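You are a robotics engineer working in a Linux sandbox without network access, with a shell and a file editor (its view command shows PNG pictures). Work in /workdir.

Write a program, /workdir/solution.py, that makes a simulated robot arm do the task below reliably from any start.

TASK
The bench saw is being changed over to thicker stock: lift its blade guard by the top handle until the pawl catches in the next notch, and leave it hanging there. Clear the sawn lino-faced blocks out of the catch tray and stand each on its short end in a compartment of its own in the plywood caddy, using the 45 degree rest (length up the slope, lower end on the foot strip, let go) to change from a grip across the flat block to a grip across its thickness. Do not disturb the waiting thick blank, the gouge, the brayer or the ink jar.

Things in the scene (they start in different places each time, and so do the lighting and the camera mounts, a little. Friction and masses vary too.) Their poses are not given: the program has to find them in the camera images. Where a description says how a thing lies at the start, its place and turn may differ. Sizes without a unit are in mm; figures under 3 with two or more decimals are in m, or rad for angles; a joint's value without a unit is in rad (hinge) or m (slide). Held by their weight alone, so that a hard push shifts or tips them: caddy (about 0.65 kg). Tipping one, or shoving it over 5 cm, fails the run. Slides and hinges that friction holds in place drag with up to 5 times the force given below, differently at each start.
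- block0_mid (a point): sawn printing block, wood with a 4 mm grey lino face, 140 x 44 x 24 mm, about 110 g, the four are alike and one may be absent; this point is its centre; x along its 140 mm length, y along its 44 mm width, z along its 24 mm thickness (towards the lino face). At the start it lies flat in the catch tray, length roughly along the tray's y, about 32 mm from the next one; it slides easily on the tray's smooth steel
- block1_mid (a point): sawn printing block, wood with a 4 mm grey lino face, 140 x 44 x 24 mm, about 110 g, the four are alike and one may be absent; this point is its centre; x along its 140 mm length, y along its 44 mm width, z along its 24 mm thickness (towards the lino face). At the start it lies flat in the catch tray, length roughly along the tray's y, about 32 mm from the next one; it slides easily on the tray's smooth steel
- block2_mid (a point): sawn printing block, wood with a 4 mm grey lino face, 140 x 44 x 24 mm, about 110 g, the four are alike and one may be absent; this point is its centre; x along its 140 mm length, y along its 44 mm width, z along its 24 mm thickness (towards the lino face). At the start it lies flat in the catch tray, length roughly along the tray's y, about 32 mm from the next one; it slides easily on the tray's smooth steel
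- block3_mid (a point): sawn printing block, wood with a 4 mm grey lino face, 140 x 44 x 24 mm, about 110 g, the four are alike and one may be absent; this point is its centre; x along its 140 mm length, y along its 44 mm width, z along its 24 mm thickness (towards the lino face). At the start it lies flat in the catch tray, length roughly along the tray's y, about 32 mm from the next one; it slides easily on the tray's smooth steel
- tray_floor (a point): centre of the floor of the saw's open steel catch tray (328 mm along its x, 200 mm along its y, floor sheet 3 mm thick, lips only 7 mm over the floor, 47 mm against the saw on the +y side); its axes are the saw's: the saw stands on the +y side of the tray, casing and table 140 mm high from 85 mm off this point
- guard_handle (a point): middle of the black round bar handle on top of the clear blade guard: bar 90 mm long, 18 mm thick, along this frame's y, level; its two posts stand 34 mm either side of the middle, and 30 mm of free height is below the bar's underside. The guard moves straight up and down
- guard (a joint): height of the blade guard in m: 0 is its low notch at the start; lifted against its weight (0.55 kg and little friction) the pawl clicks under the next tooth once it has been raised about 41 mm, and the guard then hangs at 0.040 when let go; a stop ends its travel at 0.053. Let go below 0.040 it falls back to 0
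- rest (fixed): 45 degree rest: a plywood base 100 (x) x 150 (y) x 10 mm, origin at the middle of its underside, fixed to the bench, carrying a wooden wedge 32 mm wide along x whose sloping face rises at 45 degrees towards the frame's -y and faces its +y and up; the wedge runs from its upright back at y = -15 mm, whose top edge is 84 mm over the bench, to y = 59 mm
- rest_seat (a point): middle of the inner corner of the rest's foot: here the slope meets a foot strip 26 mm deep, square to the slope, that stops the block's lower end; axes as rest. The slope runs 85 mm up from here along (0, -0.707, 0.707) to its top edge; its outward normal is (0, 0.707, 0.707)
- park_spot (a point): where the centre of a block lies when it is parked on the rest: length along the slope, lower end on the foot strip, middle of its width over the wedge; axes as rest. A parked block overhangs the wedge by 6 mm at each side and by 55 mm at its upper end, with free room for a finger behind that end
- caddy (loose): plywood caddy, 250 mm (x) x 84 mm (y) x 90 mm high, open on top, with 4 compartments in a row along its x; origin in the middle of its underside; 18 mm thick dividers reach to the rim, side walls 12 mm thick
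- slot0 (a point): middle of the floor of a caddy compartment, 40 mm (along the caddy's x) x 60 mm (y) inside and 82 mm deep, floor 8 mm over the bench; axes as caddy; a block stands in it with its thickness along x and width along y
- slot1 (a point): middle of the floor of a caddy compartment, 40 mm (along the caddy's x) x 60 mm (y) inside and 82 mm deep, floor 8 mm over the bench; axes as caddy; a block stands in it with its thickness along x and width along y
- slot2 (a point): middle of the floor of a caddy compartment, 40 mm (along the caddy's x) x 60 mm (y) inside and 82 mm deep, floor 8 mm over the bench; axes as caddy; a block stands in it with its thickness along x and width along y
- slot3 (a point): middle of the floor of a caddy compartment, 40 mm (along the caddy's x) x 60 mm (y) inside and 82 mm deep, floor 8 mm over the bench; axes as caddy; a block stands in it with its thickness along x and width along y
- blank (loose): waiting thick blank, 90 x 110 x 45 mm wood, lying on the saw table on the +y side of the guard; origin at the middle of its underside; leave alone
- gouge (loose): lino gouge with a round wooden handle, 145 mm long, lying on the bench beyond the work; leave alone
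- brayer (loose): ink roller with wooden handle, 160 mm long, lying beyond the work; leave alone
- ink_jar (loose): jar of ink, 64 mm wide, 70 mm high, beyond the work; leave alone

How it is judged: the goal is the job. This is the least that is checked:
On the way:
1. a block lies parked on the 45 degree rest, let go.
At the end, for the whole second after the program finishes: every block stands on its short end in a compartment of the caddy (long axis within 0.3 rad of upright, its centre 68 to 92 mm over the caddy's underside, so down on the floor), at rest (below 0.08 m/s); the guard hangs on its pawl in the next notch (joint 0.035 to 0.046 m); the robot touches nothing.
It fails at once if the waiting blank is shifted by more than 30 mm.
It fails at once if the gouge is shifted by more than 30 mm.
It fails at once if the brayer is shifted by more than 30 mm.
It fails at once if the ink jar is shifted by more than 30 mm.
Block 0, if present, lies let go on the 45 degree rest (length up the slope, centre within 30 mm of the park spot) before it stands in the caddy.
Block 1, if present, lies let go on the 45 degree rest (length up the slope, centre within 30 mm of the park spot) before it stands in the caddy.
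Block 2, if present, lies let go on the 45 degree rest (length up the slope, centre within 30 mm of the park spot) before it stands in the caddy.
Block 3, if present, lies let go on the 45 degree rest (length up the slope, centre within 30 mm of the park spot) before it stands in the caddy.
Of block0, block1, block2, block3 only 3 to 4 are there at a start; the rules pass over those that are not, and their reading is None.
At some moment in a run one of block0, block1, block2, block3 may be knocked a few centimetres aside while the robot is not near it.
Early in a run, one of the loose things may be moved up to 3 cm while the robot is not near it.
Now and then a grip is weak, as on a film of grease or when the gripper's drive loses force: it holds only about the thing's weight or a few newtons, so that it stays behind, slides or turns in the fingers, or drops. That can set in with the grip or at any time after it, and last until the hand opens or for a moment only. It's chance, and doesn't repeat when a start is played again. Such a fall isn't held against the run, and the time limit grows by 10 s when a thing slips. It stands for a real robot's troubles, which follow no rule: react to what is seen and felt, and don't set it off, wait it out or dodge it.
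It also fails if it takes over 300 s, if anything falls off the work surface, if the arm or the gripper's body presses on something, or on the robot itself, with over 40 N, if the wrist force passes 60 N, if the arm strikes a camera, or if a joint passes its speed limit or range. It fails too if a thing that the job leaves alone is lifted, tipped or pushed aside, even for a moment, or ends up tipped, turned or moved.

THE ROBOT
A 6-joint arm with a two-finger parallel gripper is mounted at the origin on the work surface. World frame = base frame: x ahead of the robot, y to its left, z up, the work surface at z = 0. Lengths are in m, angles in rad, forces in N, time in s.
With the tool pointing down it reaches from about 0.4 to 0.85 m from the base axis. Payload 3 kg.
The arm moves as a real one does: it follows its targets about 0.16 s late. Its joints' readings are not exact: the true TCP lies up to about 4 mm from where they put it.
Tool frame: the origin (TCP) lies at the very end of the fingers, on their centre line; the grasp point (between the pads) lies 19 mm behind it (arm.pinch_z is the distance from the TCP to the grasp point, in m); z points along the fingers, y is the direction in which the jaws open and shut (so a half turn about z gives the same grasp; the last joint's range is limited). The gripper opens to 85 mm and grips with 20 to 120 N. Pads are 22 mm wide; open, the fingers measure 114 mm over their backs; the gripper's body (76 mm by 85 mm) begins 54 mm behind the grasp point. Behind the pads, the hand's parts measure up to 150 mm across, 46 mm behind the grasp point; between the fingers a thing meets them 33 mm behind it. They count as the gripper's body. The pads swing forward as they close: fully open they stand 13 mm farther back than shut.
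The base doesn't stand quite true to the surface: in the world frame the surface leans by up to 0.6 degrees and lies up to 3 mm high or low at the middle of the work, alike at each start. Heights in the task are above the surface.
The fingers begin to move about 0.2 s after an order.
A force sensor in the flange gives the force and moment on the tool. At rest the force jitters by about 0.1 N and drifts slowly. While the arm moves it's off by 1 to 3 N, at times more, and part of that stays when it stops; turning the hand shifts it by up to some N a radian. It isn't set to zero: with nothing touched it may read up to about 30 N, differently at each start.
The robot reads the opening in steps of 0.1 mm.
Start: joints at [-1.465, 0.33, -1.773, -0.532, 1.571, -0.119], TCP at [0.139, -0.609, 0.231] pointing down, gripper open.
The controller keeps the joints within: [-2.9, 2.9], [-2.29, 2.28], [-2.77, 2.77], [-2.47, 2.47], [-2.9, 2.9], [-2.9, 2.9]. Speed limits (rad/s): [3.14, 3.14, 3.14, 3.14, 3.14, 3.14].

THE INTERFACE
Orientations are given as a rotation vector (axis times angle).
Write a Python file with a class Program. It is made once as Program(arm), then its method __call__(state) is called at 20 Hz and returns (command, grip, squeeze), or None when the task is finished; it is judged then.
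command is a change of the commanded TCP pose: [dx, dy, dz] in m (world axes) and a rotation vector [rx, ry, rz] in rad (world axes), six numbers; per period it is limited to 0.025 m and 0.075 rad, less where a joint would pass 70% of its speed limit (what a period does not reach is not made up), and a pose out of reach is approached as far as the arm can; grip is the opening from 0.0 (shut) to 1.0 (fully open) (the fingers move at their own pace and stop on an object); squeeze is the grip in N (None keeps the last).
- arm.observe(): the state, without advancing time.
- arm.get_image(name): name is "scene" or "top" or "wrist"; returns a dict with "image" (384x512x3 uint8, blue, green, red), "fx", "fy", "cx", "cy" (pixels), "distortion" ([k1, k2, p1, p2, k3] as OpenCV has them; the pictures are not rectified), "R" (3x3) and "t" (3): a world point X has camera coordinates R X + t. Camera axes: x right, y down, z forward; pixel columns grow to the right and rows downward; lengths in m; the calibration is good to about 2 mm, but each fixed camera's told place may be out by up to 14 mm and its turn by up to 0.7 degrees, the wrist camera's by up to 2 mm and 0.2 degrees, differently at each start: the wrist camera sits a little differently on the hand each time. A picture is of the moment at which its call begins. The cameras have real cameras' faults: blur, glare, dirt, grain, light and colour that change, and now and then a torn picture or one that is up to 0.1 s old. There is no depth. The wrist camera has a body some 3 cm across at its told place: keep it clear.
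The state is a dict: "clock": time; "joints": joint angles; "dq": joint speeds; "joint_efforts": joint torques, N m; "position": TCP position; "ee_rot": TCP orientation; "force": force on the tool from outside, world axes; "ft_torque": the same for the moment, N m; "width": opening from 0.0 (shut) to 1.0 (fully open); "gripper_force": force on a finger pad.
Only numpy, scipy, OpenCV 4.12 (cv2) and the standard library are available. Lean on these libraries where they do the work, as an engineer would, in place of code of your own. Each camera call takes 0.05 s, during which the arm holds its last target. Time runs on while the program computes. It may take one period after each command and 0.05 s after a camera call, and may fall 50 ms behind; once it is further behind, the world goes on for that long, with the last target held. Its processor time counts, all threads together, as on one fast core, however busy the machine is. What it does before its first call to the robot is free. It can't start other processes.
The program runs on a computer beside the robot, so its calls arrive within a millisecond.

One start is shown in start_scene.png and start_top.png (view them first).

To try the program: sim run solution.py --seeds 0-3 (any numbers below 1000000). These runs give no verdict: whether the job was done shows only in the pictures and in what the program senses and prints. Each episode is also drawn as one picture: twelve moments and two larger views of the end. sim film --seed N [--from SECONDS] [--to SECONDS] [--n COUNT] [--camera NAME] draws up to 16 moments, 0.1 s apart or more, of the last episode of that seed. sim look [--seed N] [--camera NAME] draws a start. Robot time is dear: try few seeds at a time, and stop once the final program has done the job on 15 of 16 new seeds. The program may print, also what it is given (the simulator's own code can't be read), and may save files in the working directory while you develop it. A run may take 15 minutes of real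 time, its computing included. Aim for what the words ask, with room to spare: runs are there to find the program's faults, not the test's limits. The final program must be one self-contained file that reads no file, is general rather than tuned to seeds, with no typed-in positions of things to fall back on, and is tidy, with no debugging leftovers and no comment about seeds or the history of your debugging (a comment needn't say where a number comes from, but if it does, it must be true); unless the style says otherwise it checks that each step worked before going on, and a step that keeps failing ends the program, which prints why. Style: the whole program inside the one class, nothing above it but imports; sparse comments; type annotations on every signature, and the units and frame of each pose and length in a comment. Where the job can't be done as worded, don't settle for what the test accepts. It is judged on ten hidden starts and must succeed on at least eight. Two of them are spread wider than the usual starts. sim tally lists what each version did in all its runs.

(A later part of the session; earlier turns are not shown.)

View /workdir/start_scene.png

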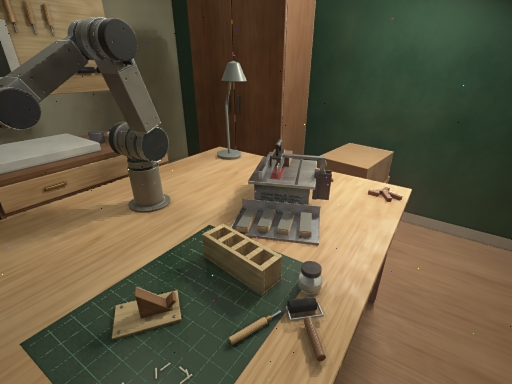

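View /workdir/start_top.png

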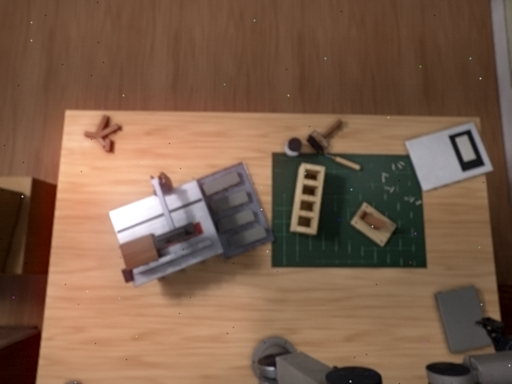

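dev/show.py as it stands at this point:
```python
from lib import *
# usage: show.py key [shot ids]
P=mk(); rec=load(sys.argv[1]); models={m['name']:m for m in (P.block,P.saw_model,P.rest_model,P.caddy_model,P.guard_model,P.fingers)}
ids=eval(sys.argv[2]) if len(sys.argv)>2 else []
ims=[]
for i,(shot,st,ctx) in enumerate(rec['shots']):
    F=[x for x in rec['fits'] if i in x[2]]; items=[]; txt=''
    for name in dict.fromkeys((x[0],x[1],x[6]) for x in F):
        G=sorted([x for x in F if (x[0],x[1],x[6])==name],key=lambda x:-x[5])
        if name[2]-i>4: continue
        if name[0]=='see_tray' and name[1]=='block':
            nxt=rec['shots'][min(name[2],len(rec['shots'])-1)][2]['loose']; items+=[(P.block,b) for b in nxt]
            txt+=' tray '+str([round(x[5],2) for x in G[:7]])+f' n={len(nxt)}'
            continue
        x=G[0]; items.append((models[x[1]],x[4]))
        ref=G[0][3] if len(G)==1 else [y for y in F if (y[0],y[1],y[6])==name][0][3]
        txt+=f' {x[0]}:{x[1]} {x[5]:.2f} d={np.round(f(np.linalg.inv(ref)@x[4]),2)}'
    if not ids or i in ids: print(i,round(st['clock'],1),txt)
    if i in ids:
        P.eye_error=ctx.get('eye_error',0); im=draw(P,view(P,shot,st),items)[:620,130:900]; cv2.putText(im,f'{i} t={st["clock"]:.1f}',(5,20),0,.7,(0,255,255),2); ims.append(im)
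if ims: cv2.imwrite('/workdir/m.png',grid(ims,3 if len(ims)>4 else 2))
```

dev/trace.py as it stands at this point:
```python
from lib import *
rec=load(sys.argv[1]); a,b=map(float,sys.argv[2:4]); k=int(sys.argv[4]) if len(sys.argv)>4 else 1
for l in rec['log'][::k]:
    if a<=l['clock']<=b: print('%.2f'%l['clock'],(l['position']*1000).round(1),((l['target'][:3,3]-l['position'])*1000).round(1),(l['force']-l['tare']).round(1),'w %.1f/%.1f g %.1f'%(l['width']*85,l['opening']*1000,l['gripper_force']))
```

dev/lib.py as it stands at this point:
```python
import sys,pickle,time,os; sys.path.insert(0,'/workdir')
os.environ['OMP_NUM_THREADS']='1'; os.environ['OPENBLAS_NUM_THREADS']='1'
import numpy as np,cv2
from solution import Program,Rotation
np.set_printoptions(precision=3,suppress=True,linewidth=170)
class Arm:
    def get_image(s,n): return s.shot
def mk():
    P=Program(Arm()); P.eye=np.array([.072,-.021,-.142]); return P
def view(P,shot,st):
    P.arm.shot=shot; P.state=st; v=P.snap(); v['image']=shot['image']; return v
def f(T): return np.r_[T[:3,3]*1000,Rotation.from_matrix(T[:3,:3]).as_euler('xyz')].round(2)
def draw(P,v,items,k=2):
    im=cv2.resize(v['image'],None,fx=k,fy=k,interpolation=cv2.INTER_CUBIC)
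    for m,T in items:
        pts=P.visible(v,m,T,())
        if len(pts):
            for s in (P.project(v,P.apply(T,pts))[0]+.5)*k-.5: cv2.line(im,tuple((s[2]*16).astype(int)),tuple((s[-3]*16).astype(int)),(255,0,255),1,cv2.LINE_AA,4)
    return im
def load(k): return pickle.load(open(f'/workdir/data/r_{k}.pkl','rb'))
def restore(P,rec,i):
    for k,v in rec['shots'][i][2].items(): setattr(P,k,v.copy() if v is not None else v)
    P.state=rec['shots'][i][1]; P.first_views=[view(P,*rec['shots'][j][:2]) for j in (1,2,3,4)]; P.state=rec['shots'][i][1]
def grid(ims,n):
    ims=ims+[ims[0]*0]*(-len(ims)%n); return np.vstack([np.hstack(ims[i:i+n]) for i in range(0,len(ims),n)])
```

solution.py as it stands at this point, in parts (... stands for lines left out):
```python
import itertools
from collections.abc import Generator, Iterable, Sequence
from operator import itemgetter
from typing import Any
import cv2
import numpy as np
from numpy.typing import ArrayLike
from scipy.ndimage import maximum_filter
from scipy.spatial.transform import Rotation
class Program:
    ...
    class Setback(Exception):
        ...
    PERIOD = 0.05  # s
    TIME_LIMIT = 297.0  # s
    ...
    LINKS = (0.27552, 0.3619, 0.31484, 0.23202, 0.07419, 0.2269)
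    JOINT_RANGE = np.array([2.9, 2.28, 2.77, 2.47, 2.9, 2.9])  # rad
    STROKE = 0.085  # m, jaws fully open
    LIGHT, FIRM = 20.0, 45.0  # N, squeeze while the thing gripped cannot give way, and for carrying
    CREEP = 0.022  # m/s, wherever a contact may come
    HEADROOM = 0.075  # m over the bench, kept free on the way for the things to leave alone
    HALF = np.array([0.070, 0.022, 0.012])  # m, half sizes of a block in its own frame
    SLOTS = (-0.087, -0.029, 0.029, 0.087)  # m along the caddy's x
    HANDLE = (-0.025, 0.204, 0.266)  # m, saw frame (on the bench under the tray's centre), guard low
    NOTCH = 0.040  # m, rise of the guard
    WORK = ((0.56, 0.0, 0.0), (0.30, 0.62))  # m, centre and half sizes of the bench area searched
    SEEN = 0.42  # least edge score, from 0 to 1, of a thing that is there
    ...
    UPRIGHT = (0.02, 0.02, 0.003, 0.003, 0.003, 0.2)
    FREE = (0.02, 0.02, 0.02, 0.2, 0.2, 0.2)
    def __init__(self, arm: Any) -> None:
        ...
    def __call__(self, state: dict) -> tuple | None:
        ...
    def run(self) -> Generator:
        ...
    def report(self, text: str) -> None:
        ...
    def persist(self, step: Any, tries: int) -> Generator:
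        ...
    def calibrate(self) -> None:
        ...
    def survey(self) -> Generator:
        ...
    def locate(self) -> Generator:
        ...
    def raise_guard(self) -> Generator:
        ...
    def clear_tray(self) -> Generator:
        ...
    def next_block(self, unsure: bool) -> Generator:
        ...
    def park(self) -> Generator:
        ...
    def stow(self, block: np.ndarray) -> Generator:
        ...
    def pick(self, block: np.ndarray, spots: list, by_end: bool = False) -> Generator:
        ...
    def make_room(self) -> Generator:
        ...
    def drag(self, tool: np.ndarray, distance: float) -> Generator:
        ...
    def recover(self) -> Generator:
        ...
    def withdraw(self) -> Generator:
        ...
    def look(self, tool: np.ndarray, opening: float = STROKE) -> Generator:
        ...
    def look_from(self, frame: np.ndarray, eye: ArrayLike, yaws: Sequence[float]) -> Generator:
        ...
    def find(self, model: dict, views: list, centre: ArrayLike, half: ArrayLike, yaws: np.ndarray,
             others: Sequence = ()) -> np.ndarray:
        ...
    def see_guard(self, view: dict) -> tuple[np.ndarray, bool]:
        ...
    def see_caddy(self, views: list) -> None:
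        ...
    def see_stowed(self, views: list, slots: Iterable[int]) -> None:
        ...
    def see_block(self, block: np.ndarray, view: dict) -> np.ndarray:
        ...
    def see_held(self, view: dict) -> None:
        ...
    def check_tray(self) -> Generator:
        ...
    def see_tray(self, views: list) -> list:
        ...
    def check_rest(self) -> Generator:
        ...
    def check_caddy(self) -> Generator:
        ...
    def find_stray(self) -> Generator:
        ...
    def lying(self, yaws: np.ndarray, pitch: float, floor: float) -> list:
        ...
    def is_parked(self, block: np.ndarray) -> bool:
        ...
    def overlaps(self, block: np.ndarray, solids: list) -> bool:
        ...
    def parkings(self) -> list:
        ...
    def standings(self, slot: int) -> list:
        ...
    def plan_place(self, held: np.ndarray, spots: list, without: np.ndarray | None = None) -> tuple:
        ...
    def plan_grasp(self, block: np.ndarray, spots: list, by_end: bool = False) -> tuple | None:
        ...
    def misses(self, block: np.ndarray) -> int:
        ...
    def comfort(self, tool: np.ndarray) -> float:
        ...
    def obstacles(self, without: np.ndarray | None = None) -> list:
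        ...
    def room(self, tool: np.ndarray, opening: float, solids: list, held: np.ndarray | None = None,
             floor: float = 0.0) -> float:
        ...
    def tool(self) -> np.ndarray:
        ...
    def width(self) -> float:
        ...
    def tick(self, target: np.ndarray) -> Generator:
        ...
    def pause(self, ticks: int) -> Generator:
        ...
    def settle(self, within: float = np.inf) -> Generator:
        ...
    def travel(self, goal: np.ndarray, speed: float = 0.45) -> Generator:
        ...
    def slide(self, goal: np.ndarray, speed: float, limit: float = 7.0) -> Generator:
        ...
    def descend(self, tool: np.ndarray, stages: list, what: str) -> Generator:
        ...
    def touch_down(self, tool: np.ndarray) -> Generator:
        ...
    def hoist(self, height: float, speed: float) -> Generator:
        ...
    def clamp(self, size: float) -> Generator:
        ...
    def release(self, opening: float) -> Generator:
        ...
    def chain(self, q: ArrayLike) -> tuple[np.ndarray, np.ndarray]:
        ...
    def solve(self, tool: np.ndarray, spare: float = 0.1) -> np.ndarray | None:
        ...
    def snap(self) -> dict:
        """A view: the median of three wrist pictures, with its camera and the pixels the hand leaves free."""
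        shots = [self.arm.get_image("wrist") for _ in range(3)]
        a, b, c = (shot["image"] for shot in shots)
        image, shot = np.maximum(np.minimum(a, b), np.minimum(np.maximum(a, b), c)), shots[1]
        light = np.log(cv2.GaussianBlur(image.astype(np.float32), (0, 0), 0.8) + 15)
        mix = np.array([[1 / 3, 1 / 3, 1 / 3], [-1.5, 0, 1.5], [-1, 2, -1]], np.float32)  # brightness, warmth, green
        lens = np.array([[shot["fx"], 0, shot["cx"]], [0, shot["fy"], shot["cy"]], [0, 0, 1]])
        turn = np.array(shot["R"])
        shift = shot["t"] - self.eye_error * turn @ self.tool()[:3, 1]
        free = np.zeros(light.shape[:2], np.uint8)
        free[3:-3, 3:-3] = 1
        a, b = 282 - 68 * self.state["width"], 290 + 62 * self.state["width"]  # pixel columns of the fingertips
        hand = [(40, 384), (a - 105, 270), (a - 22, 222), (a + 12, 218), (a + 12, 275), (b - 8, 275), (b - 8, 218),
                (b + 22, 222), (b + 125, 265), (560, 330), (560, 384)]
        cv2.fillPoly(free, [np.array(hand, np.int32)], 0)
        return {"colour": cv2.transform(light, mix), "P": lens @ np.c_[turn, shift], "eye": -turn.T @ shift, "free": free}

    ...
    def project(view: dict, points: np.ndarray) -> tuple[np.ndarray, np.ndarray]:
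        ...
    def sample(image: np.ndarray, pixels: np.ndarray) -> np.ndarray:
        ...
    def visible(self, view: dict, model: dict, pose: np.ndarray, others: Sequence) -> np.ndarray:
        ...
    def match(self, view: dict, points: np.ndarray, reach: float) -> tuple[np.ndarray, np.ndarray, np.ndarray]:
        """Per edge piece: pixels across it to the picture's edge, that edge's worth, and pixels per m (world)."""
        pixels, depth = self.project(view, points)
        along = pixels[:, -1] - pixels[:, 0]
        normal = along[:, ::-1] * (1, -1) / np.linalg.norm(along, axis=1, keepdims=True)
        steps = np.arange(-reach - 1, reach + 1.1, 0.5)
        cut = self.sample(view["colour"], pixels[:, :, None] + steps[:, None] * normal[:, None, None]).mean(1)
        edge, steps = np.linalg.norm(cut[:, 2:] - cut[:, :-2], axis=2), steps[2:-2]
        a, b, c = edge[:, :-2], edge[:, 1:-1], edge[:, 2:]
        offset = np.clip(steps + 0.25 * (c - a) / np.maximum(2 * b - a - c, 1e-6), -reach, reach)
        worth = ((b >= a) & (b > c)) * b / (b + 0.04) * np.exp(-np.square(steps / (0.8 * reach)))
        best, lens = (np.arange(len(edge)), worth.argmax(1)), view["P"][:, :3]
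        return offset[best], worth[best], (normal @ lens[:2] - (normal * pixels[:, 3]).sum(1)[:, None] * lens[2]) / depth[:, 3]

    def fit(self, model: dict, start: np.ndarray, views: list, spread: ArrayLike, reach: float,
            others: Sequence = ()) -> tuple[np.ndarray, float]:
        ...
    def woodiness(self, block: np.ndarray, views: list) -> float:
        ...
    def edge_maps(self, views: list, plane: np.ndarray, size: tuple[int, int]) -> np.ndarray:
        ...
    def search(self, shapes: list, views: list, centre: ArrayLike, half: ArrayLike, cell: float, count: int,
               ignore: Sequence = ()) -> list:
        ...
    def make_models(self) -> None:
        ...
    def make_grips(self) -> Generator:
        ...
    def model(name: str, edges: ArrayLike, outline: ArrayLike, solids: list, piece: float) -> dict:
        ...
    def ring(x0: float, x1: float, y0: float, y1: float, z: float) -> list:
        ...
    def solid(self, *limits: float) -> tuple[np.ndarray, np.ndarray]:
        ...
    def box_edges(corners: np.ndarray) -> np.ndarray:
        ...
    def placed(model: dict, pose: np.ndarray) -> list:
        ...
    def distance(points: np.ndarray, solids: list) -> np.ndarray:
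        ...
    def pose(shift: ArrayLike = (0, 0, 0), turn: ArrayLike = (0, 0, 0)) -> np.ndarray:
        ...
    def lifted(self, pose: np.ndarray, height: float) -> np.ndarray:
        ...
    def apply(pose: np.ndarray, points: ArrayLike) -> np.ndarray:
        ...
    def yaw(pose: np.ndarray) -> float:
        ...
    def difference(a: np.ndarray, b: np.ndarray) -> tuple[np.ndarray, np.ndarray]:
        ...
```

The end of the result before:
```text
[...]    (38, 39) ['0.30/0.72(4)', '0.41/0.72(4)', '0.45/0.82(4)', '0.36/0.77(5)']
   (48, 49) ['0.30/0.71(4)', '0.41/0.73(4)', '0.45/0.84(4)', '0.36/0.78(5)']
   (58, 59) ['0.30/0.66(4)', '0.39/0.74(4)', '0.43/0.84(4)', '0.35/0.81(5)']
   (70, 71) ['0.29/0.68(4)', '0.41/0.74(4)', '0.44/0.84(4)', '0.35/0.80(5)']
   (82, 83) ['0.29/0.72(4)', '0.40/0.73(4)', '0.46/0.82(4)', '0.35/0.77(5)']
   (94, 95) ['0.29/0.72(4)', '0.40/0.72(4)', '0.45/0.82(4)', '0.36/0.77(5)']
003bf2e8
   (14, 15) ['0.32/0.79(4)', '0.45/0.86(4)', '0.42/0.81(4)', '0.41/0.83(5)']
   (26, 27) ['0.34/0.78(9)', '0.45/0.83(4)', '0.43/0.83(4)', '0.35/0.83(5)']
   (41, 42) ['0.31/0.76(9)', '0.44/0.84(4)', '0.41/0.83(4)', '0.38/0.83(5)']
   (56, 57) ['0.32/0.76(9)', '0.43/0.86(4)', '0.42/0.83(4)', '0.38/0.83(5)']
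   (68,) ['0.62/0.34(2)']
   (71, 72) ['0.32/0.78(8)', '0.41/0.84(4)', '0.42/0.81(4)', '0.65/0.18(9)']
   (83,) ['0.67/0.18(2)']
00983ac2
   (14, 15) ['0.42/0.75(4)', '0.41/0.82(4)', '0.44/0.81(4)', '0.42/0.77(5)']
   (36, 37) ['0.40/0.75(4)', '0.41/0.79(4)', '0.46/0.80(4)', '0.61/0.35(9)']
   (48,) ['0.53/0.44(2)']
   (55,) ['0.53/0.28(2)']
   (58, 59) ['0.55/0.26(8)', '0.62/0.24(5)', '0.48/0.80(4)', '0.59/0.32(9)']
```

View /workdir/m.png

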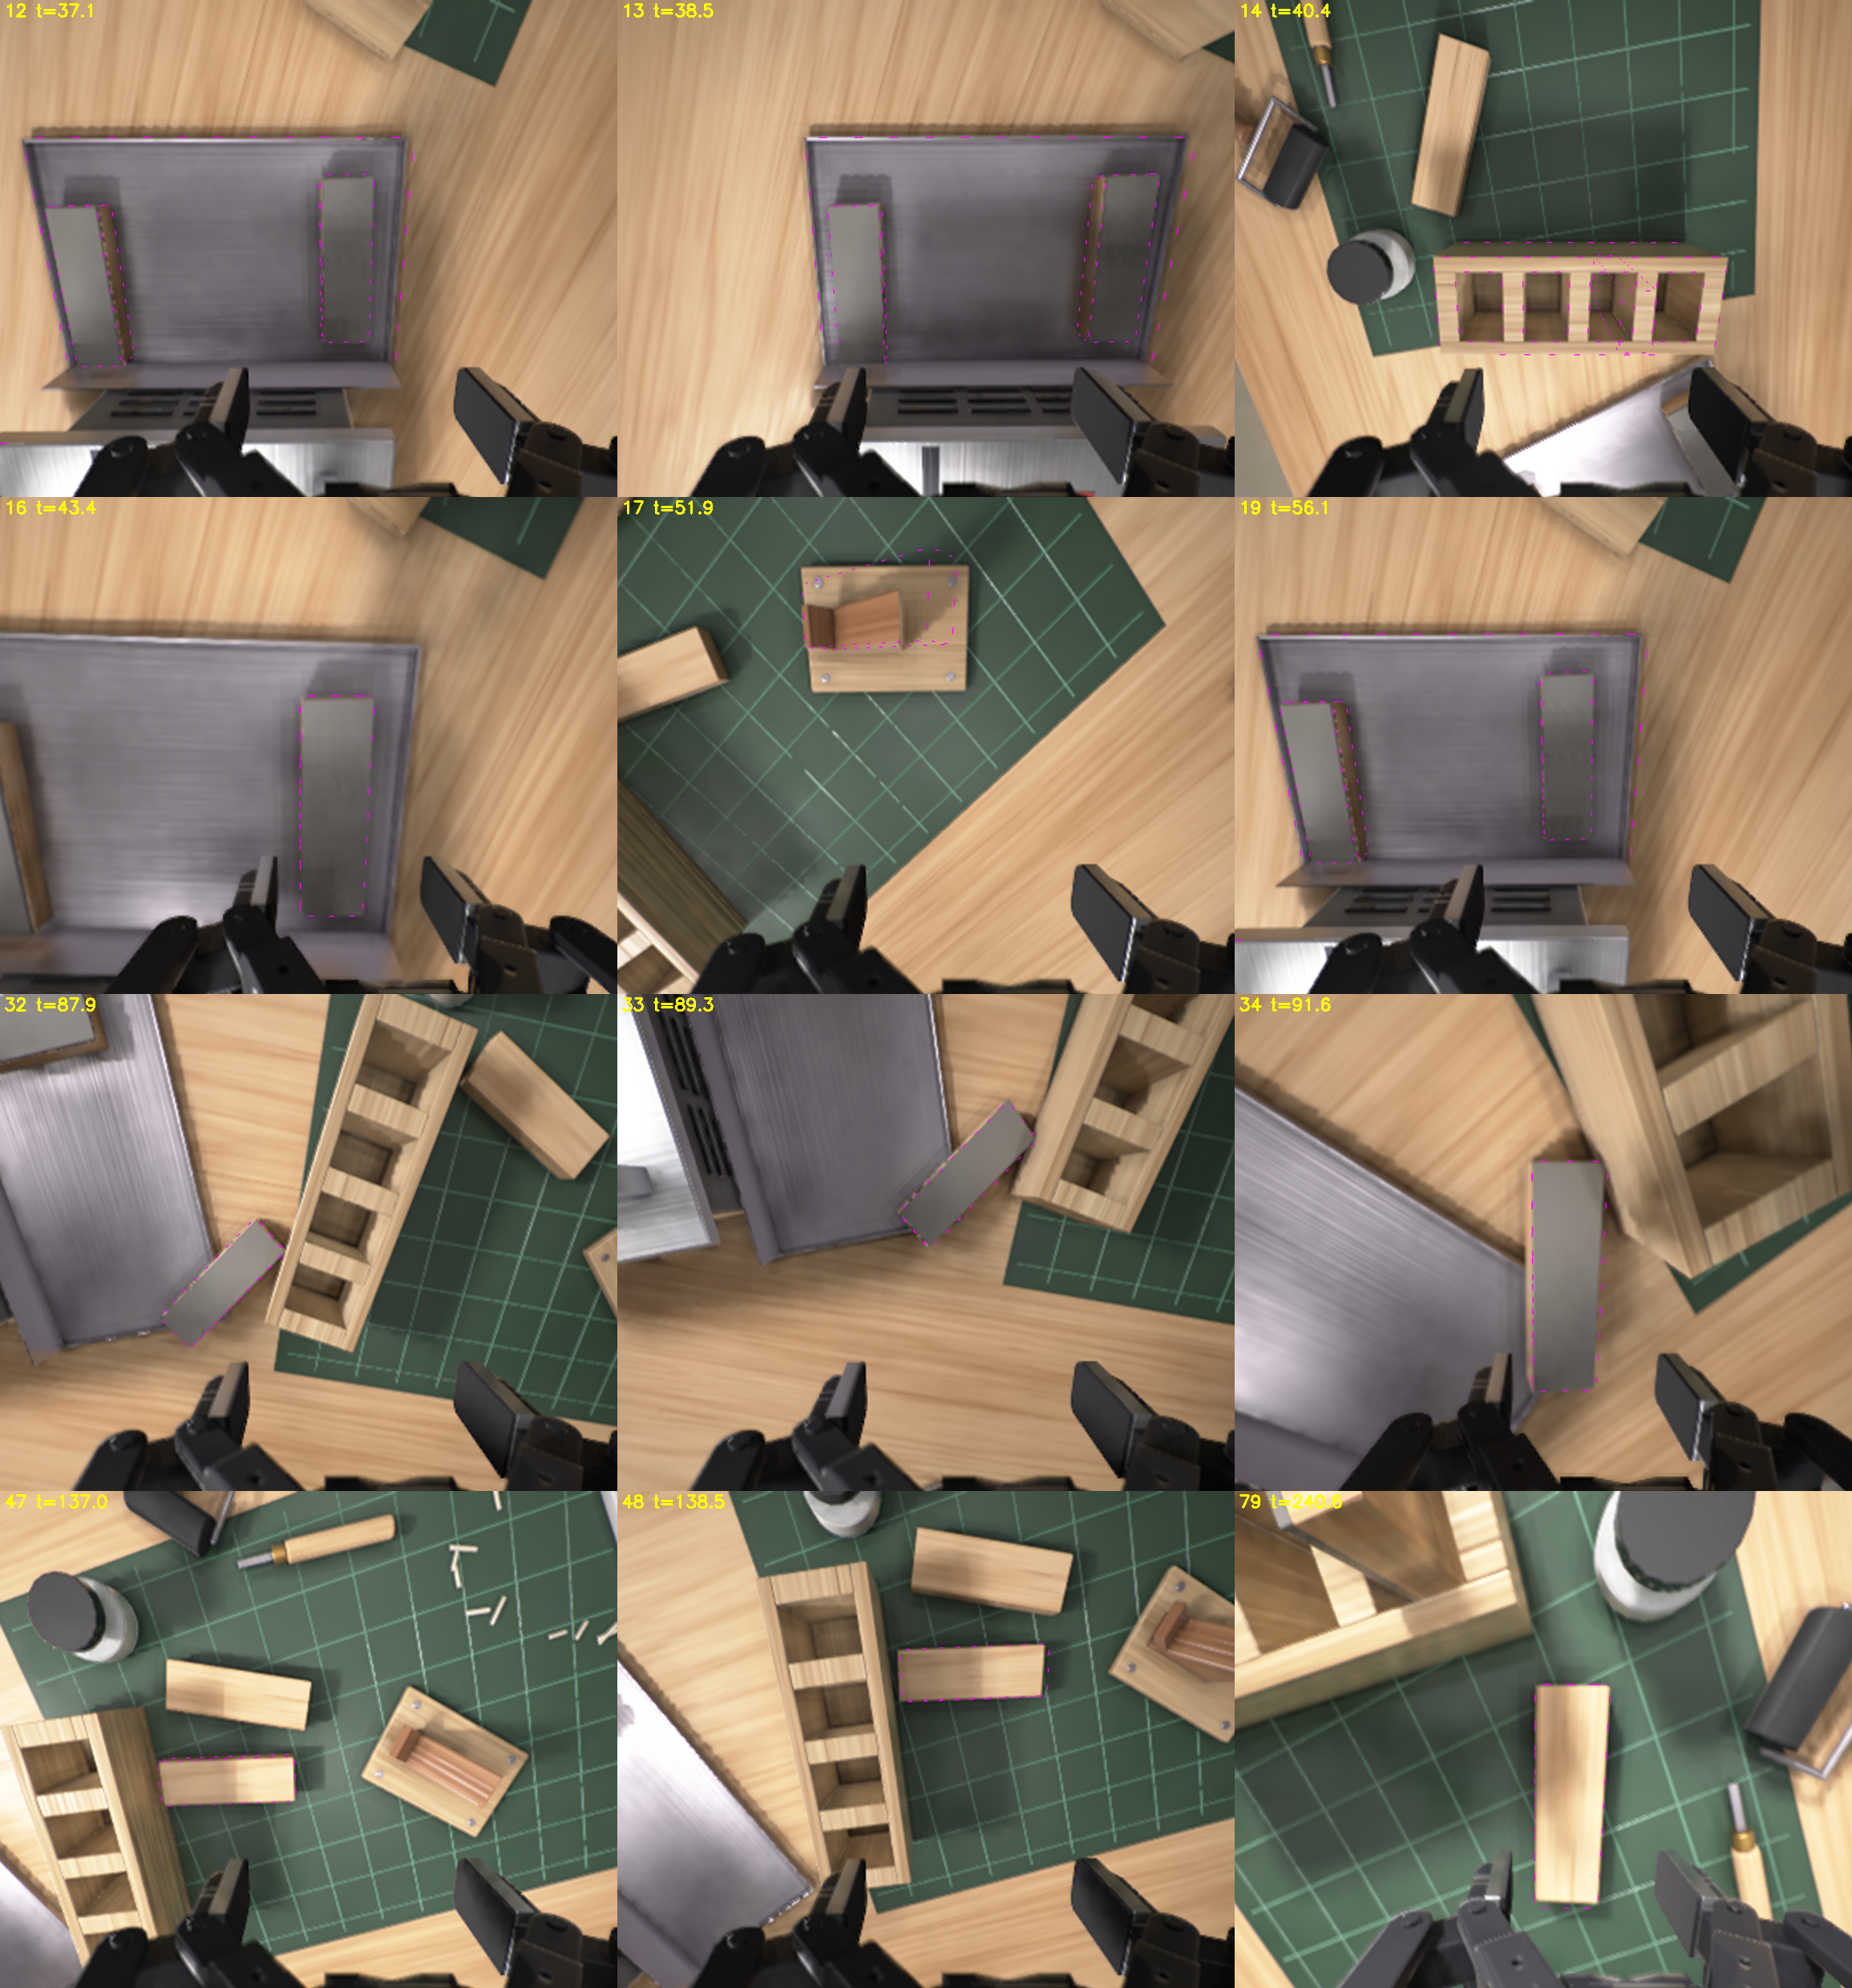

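```bash
cd /workdir; python3 dev/show.py 00110be1 "[31,38,66,68]"; cp m.png m2.png; python3 dev/show.py 003bf2e8 "[79,80,81,82]"; python3 dev/trace.py 003bf2e8 248 250 2
cat > dev/t12.py <<'E'
from lib import *
P=mk()
rec=load('00983ac2'); F=[x for x in rec['fits'] if x[0]=='find_stray' and len(x[2])==4]
A=[x for x in F if x[2][0]>5]; B=[x for x in F if x[2][0]<5]
for x in A:
    old=[y[5] for y in B if np.allclose(y[3],x[4])]
    print(f(x[3]),f(x[4]),round(x[5],2),np.round(old,2))
E
python3 dev/t12.py
```

View /workdir/m2.png

View /workdir/m.png

```text
31 106.2  see_held:block 0.69 d=[ 5.07  0.72 -0.82  0.   -0.   -0.01] find:caddy 0.69 d=[ 0.86  1.2  -0.05 -0.   -0.   -0.02]
38 139.9  see_held:block 0.65 d=[ 8.57  1.36 -0.86  0.   -0.    0.01] find:caddy 0.69 d=[ 0.59  1.74  0.54 -0.   -0.   -0.02]
66 229.8  see_held:block 0.57 d=[-45.26  -1.05  -0.28   0.    -0.     0.01]
68 243.2  see_held:block 0.64 d=[-0.87  0.1   0.    0.    0.   -0.  ] find:caddy 0.68 d=[-1.23  0.02  0.58  0.   -0.    0.02]
79 240.6  see_block:block 0.75 d=[ 1.74 -0.27  1.85  0.   -0.   -0.  ]
80 247.0  see_held:block 0.49 d=[44.22 -0.09  0.87 -0.    0.01  0.  ]
81 253.2  see_block:block 0.69 d=[ 2.65  1.83 -3.78  0.01 -0.01 -0.  ]
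82 260.2  see_held:block 0.65 d=[-3.26 -2.08 -0.04  0.   -0.   -0.  ] find:caddy 0.72 d=[-0.55 -1.71  0.92 -0.   -0.    0.02]
248.01 [ 509.9 -389.9  142.2] [ 0.3  0.4 -4.5] [-0.1  0.4 -0.2] w 42.7/0.0 g 30.3
248.11 [ 510.1 -390.   140.3] [  0.    0.4 -10.1] [0.1 0.8 0.5] w 42.7/0.0 g 30.3
248.21 [ 510.1 -389.9  134.4] [  0.1   0.3 -11.8] [-0.2 -0.2 -0.3] w 42.7/0.0 g 30.3
248.31 [ 510.  -389.8  127.1] [  0.1   0.3 -12.2] [-0.4  0.7 -1.1] w 42.7/0.0 g 30.3
248.41 [ 510.  -389.8  119.6] [  0.1   0.3 -12.2] [-0.  -0.6  0.1] w 42.7/0.0 g 30.3
248.51 [ 510.1 -389.8  112.1] [ 0.   0.2 -9.5] [-0.2  0.7 -0.8] w 42.7/0.0 g 30.3
248.61 [ 510.  -389.7  105.9] [ 0.2  0.2 -5.3] [-0.7  0.6 -1. ] w 42.7/0.0 g 30.3
248.71 [ 510.  -389.8  102.6] [ 0.1  0.2 -4. ] [ 0.3  0.1 -0.2] w 42.7/0.0 g 30.3
248.81 [ 510.1 -389.8  100.4] [ 0.   0.3 -3.8] [-0.   0.1 -0.5] w 42.7/0.0 g 30.3
248.91 [ 510.1 -389.8   98.3] [ 0.   0.2 -3.7] [ 0.   0.4 -0.4] w 42.7/0.0 g 30.3
249.01 [ 510.1 -389.8   96.3] [ 0.   0.3 -3.5] [-0.2  0.8 -0.1] w 42.7/0.0 g 30.3
249.11 [ 510.1 -389.8   94.4] [ 0.   0.3 -3.1] [-0.6  0.7 -0.5] w 42.7/0.0 g 30.3
249.21 [ 510.4 -389.8   93.2] [-0.3  0.3 -3.3] [0.6 1.8 3.7] w 42.7/0.0 g 30.3
249.31 [ 510.6 -389.8   92.4] [-0.1 -0.1  2.8] [0.5 0.6 0.5] w 42.7/0.0 g 30.0
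249.41 [ 510.6 -389.8   92.4] [-0.2 -0.1  1.8] [0.1 0.6 0.2] w 42.7/69.3 g 29.9
249.51 [ 510.7 -389.6   92.2] [-0.2 -0.3  2. ] [0.5 0.6 0.2] w 42.7/69.3 g 29.9
249.61 [ 510.5 -389.9   92.2] [-0.  0.  2.] [-0.   0.5  0.9] w 48.6/69.3 g 0.0
249.71 [ 510.4 -390.4   93.2] [0.  0.5 0.9] [-0.2  0.3  0.9] w 63.2/69.3 g 0.0
249.81 [ 510.2 -390.3   93.8] [0.2 0.5 0.4] [-0.5  0.2  1. ] w 69.2/69.3 g 0.0
249.91 [ 510.3 -390.4   94.3] [4.3 4.9 6. ] [0.2 0.3 0.6] w 69.2/69.3 g 0.0
[488.   -24.    12.     0.     0.     0.86] [488.18 -27.62  19.77   0.03   0.02   0.89] 0.6 [0.17]
[624.   516.    67.87   1.57  -0.78  -1.65] [625.97 518.12  63.57   1.55  -0.76  -1.63] 0.35 [0.34]
[632.   560.    60.76   0.    -0.78  -1.57] [629.61 554.89  61.9   -0.01  -0.8   -1.61] 0.37 [0.13]
[592.   556.    60.76   0.    -0.78  -1.49] [596.37 555.82  57.8    0.1   -0.78  -1.5 ] 0.16 [0.12]
[540.   608.    22.     1.57   0.     0.16] [537.79 600.9   28.88   1.42  -0.02   0.18] 0.3 [0.19]
[580.   604.    36.53   1.57  -0.17  -2.83] [579.54 600.78  37.44   1.72  -0.12  -2.82] 0.28 [0.09]
[564.   588.    49.     1.57   0.     0.16] [561.79 589.06  45.47   1.41   0.14   0.35] 0.31 [0.13]
[540.   584.    49.     1.57   0.     0.16] [538.6  591.56  38.1    1.41   0.04   0.24] 0.34 [0.17]
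[592.   508.    67.87   1.57  -0.78  -1.57] [594.25 506.66  69.26   1.63  -0.72  -1.61] 0.27 [0.3]
[ 528.   -344.     36.53    1.57   -0.17   -1.65] [ 526.27 -347.57   36.23    1.56   -0.19   -1.69] 0.45 []
[ 528.   -316.     67.87    1.57   -0.78    1.49] [ 524.31 -324.63   76.41    1.6    -0.6     1.41] 0.43 []
[656.   568.    67.87   1.57  -0.78  -1.65] [655.54 567.79  67.34   1.56  -0.75  -1.69] 0.29 [0.16]
[ 524.   -384.     47.67    1.57   -0.35    1.57] [ 523.38 -380.33   48.75    1.57   -0.38    1.52] 0.39 []
[ 540.   -276.     67.87    1.57   -0.78    1.34] [ 538.64 -275.25   61.48    1.55   -0.78    1.37] 0.34 [0.25]
[592.   488.    72.     0.    -1.57   0.  ] [593.39 487.14  69.89  -1.72  -1.53   1.68] 0.3 [0.28]
[568.   524.   112.     1.57   0.     0.16] [565.48 530.64 103.07   1.31  -0.07   0.13] 0.38 [0.23]
[ 520.   -404.     67.87    1.57   -0.78   -1.65] [ 520.3  -402.13   66.28    1.47   -0.8    -1.6 ] 0.42 []
[ 548.   -396.     67.87    1.57   -0.78    1.57] [ 548.1  -393.33   69.2     1.54   -0.79    1.58] 0.33 []
[536.   520.   112.     1.57   0.     0.16] [535.33 517.77 109.42   1.3   -0.02   0.18] 0.31 [0.18]
[388.   160.    26.67   0.    -0.17   1.81] [387.81 158.19  29.66   0.03  -0.19   1.76] 0.57 []
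[668.   592.    60.76   0.    -0.78  -1.65] [670.18 590.5   59.22   0.01  -0.77  -1.68] 0.23 [0.03]
[448.   520.   112.     1.57   0.     0.24] [450.72 520.21 114.64   1.58   0.03   0.24] 0.34 [0.16]
[428.   516.   112.     1.57   0.     0.24] [426.46 513.67 116.02   1.59   0.04   0.25] 0.35 [0.24]
[660.   540.    67.87   1.57  -0.78  -1.65] [659.4  540.34  66.04   1.56  -0.79  -1.63] 0.13 [0.14]
[624.   484.    72.     2.83  -1.57   0.  ] [622.99 483.69  76.92   0.36  -1.54   2.49] 0.31 [0.32]
<sys>:0: UserWarning: Gimbal lock detected. Setting third angle to zero since it is not possible to uniquely determine all angles.
```

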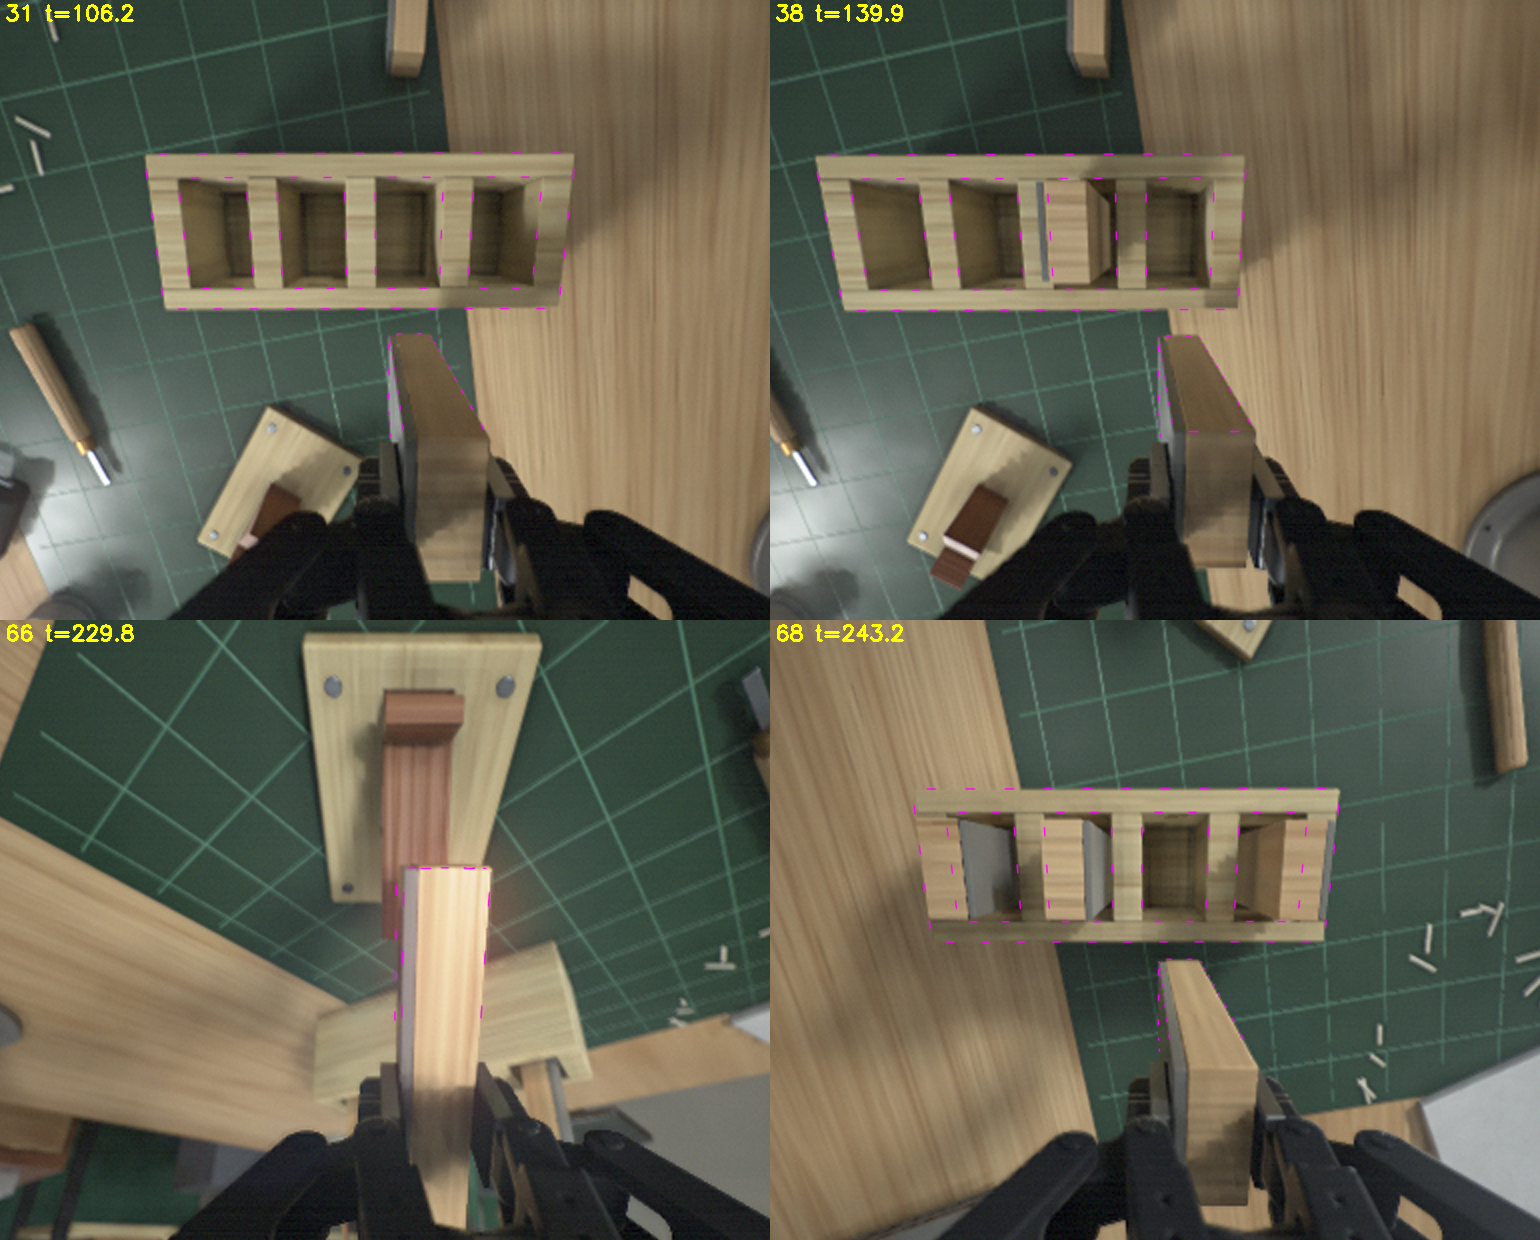

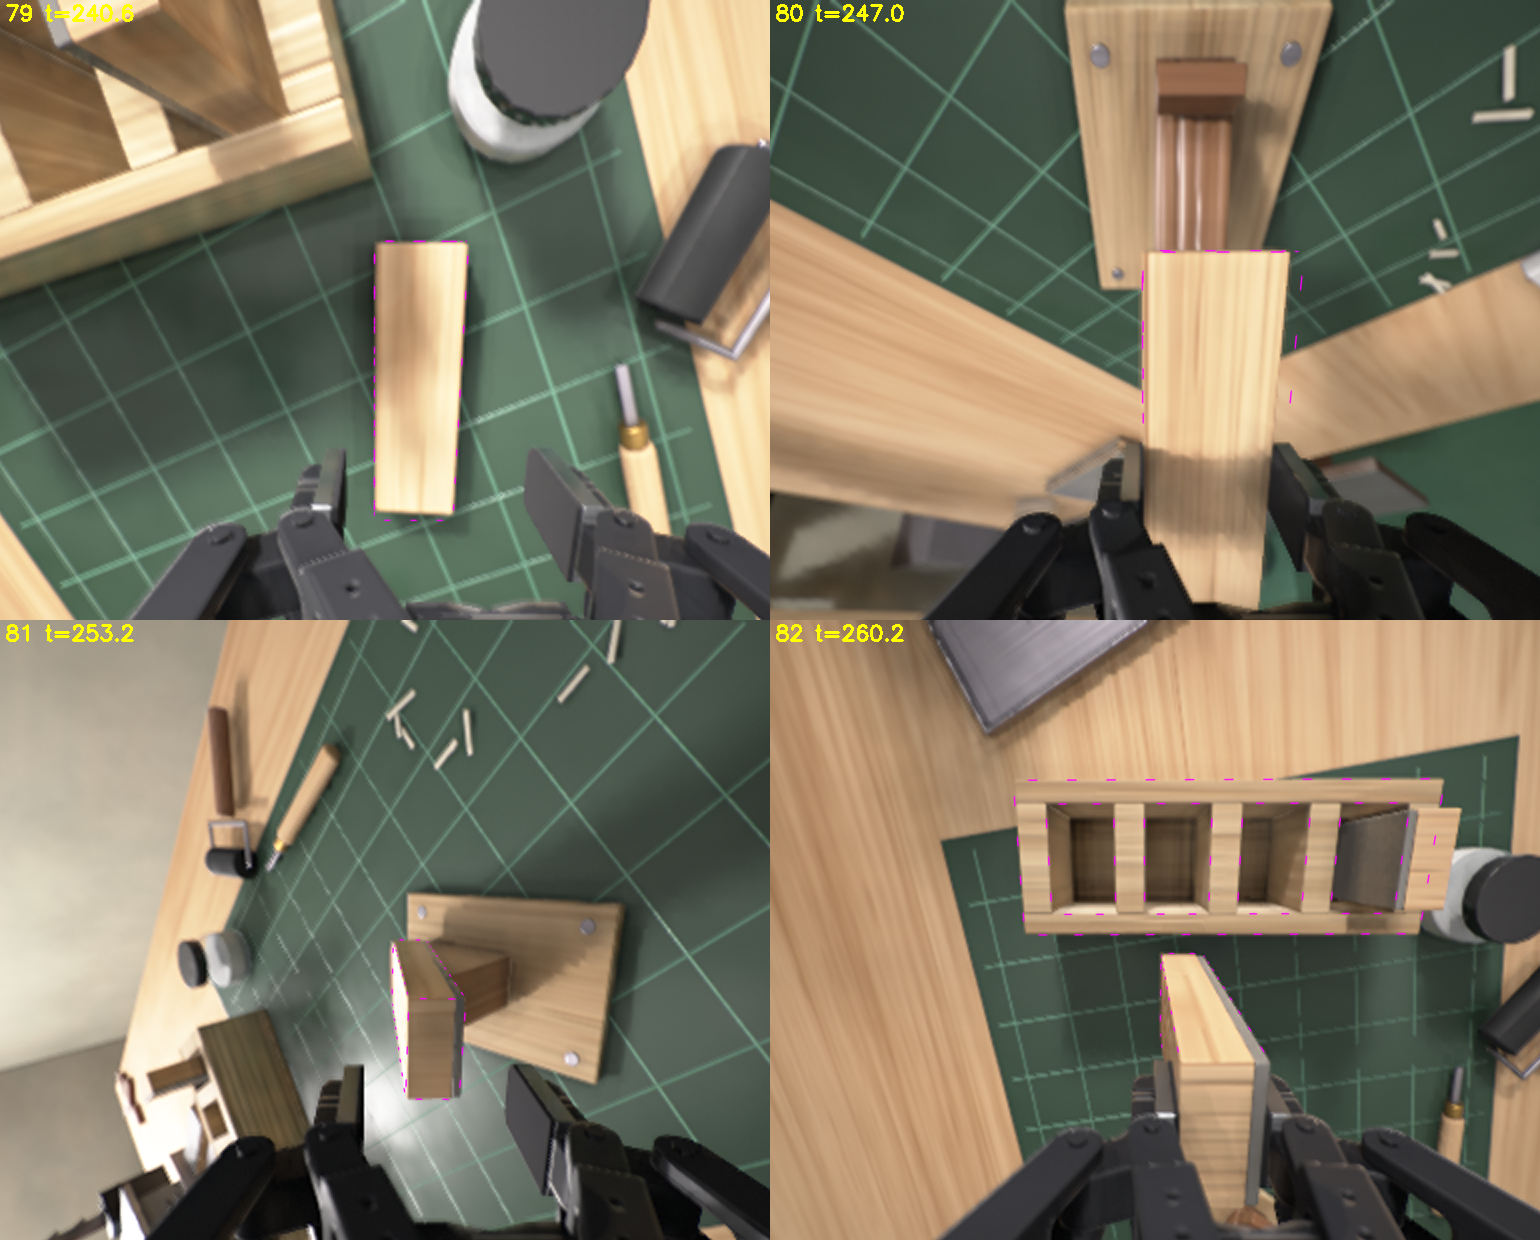

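```bash
cd /workdir; python3 - <<'E'
s=open('solution.py').read()
def sub(a,new):
    global s
    assert s.count(a)==1,(a,s.count(a)); s=s.replace(a,new)
sub("""        light = np.log(cv2.GaussianBlur(image.astype(np.float32), (0, 0), 0.8) + 15)
        mix = np.array([[1 / 3, 1 / 3, 1 / 3], [-1.5, 0, 1.5], [-1, 2, -1]], np.float32)  # brightness, warmth, green
""","""        light = cv2.GaussianBlur((image.astype(np.float32) + 15) ** self.GAMMA, (0, 0), 0.8)
""")
sub("""{"colour": cv2.transform(light, mix), "P\"""","""{"light": light, "colour": cv2.transform(np.log(light), self.MIX), "P\"""")
sub("""        cut = self.sample(view["colour"], pixels[:, :, None] + steps[:, None] * normal[:, None, None]).mean(1)
""","""        cut = self.sample(view["light"], pixels[:, :, None] + steps[:, None] * normal[:, None, None]).mean(1)
        cut = (cut / cut.mean(1, keepdims=True)) @ self.MIX.T
""")
sub("    SEEN = ","""    GAMMA = 1.0
    MIX = np.array([[1 / 3, 1 / 3, 1 / 3], [-1.5, 0, 1.5], [-1, 2, -1]], np.float32)  # BGR to brightness, warmth, green
    SEEN = """)
open('solution.py','w').write(s)
E
cat > dev/t13.py <<'E'
from lib import *
P=mk(); M=P.MIX.copy()
for g in (1,1.6,2.2):
  P.GAMMA=g; P.MIX=M/g; print(g)
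  for k in ['00439b18','00110be1','00051a68','003bf2e8','00983ac2']:
    rec=load(k); restore(P,rec,6); vs=P.first_views; out=[]
    for m,T in ((P.saw_model,P.saw),(P.rest_model,P.rest),(P.caddy_model,P.caddy)):
        T,sc=P.fit(m,T,vs,(.02,.02,.02,.003,.003,.2),4); out.append(f'{T[2,3]*1000:.1f} ({sc:.2f})')
    for ids in dict.fromkeys(tuple(x[2]) for x in rec['fits'] if x[0]=='find_stray' and len(x[2])==2):
        x=max([x for x in rec['fits'] if tuple(x[2])==ids and x[0]=='find_stray'],key=lambda x:x[5])
        T,sc=P.fit(P.block,x[4],[view(P,*rec['shots'][i][:2]) for i in ids],P.FREE,4); out.append(f'b {P.apply(T,P.corners)[:,2].min()*1000:.1f}/{T[2,3]*1000:.0f} ({sc:.2f})')
    print('  ',k,out[:7])
E
python3 dev/t13.py
```

```text
1
   00439b18 ['-0.8 (0.51)', '4.0 (0.63)', '2.9 (0.61)']
   00110be1 ['-0.8 (0.61)', '5.6 (0.63)', '3.3 (0.61)', 'b -1.9/16 (0.64)', 'b 0.6/23 (0.64)']
   00051a68 ['0.3 (0.52)', '5.6 (0.64)', '4.8 (0.62)', 'b -10.0/15 (0.34)', 'b 82.3/98 (0.45)', 'b -5.3/15 (0.67)', 'b -12.1/12 (0.67)']
   003bf2e8 ['1.1 (0.62)', '7.7 (0.64)', '2.3 (0.61)', 'b -3.2/19 (0.68)', 'b 5.6/19 (0.69)', 'b -0.1/12 (0.79)', 'b 4.8/18 (0.69)']
   00983ac2 ['-2.3 (0.53)', '3.2 (0.64)', '-3.5 (0.53)', 'b -0.9/12 (0.75)']
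1.6
   00439b18 ['-0.8 (0.50)', '3.9 (0.63)', '2.9 (0.60)']
   00110be1 ['-0.8 (0.60)', '5.4 (0.63)', '3.1 (0.61)', 'b -2.0/16 (0.62)', 'b 0.2/23 (0.61)']
   00051a68 ['0.4 (0.52)', '5.5 (0.62)', '4.8 (0.61)', 'b -9.9/14 (0.34)', 'b 82.0/97 (0.44)', 'b -5.5/15 (0.67)', 'b -12.5/12 (0.67)']
   003bf2e8 ['1.3 (0.61)', '7.2 (0.62)', '2.3 (0.60)', 'b -2.9/19 (0.68)', 'b 5.9/18 (0.63)', 'b -0.2/12 (0.78)', 'b 3.9/18 (0.68)']
   00983ac2 ['-2.2 (0.52)', '3.0 (0.63)', '-3.4 (0.53)', 'b -1.2/12 (0.74)']
2.2
   00439b18 ['-0.7 (0.51)', '3.6 (0.62)', '3.0 (0.59)']
   00110be1 ['-0.8 (0.60)', '5.4 (0.62)', '3.0 (0.60)', 'b -4.0/16 (0.61)', 'b -0.3/23 (0.59)']
   00051a68 ['0.4 (0.51)', '5.7 (0.61)', '4.7 (0.60)', 'b -9.8/14 (0.34)', 'b 81.8/97 (0.44)', 'b -5.9/14 (0.67)', 'b -12.7/12 (0.66)']
   003bf2e8 ['1.5 (0.59)', '6.8 (0.62)', '2.4 (0.59)', 'b -2.6/19 (0.67)', 'b 4.3/17 (0.62)', 'b -0.5/12 (0.76)', 'b 2.6/17 (0.64)']
   00983ac2 ['-2.1 (0.51)', '2.7 (0.62)', '-3.5 (0.51)', 'b -1.8/11 (0.70)']
```

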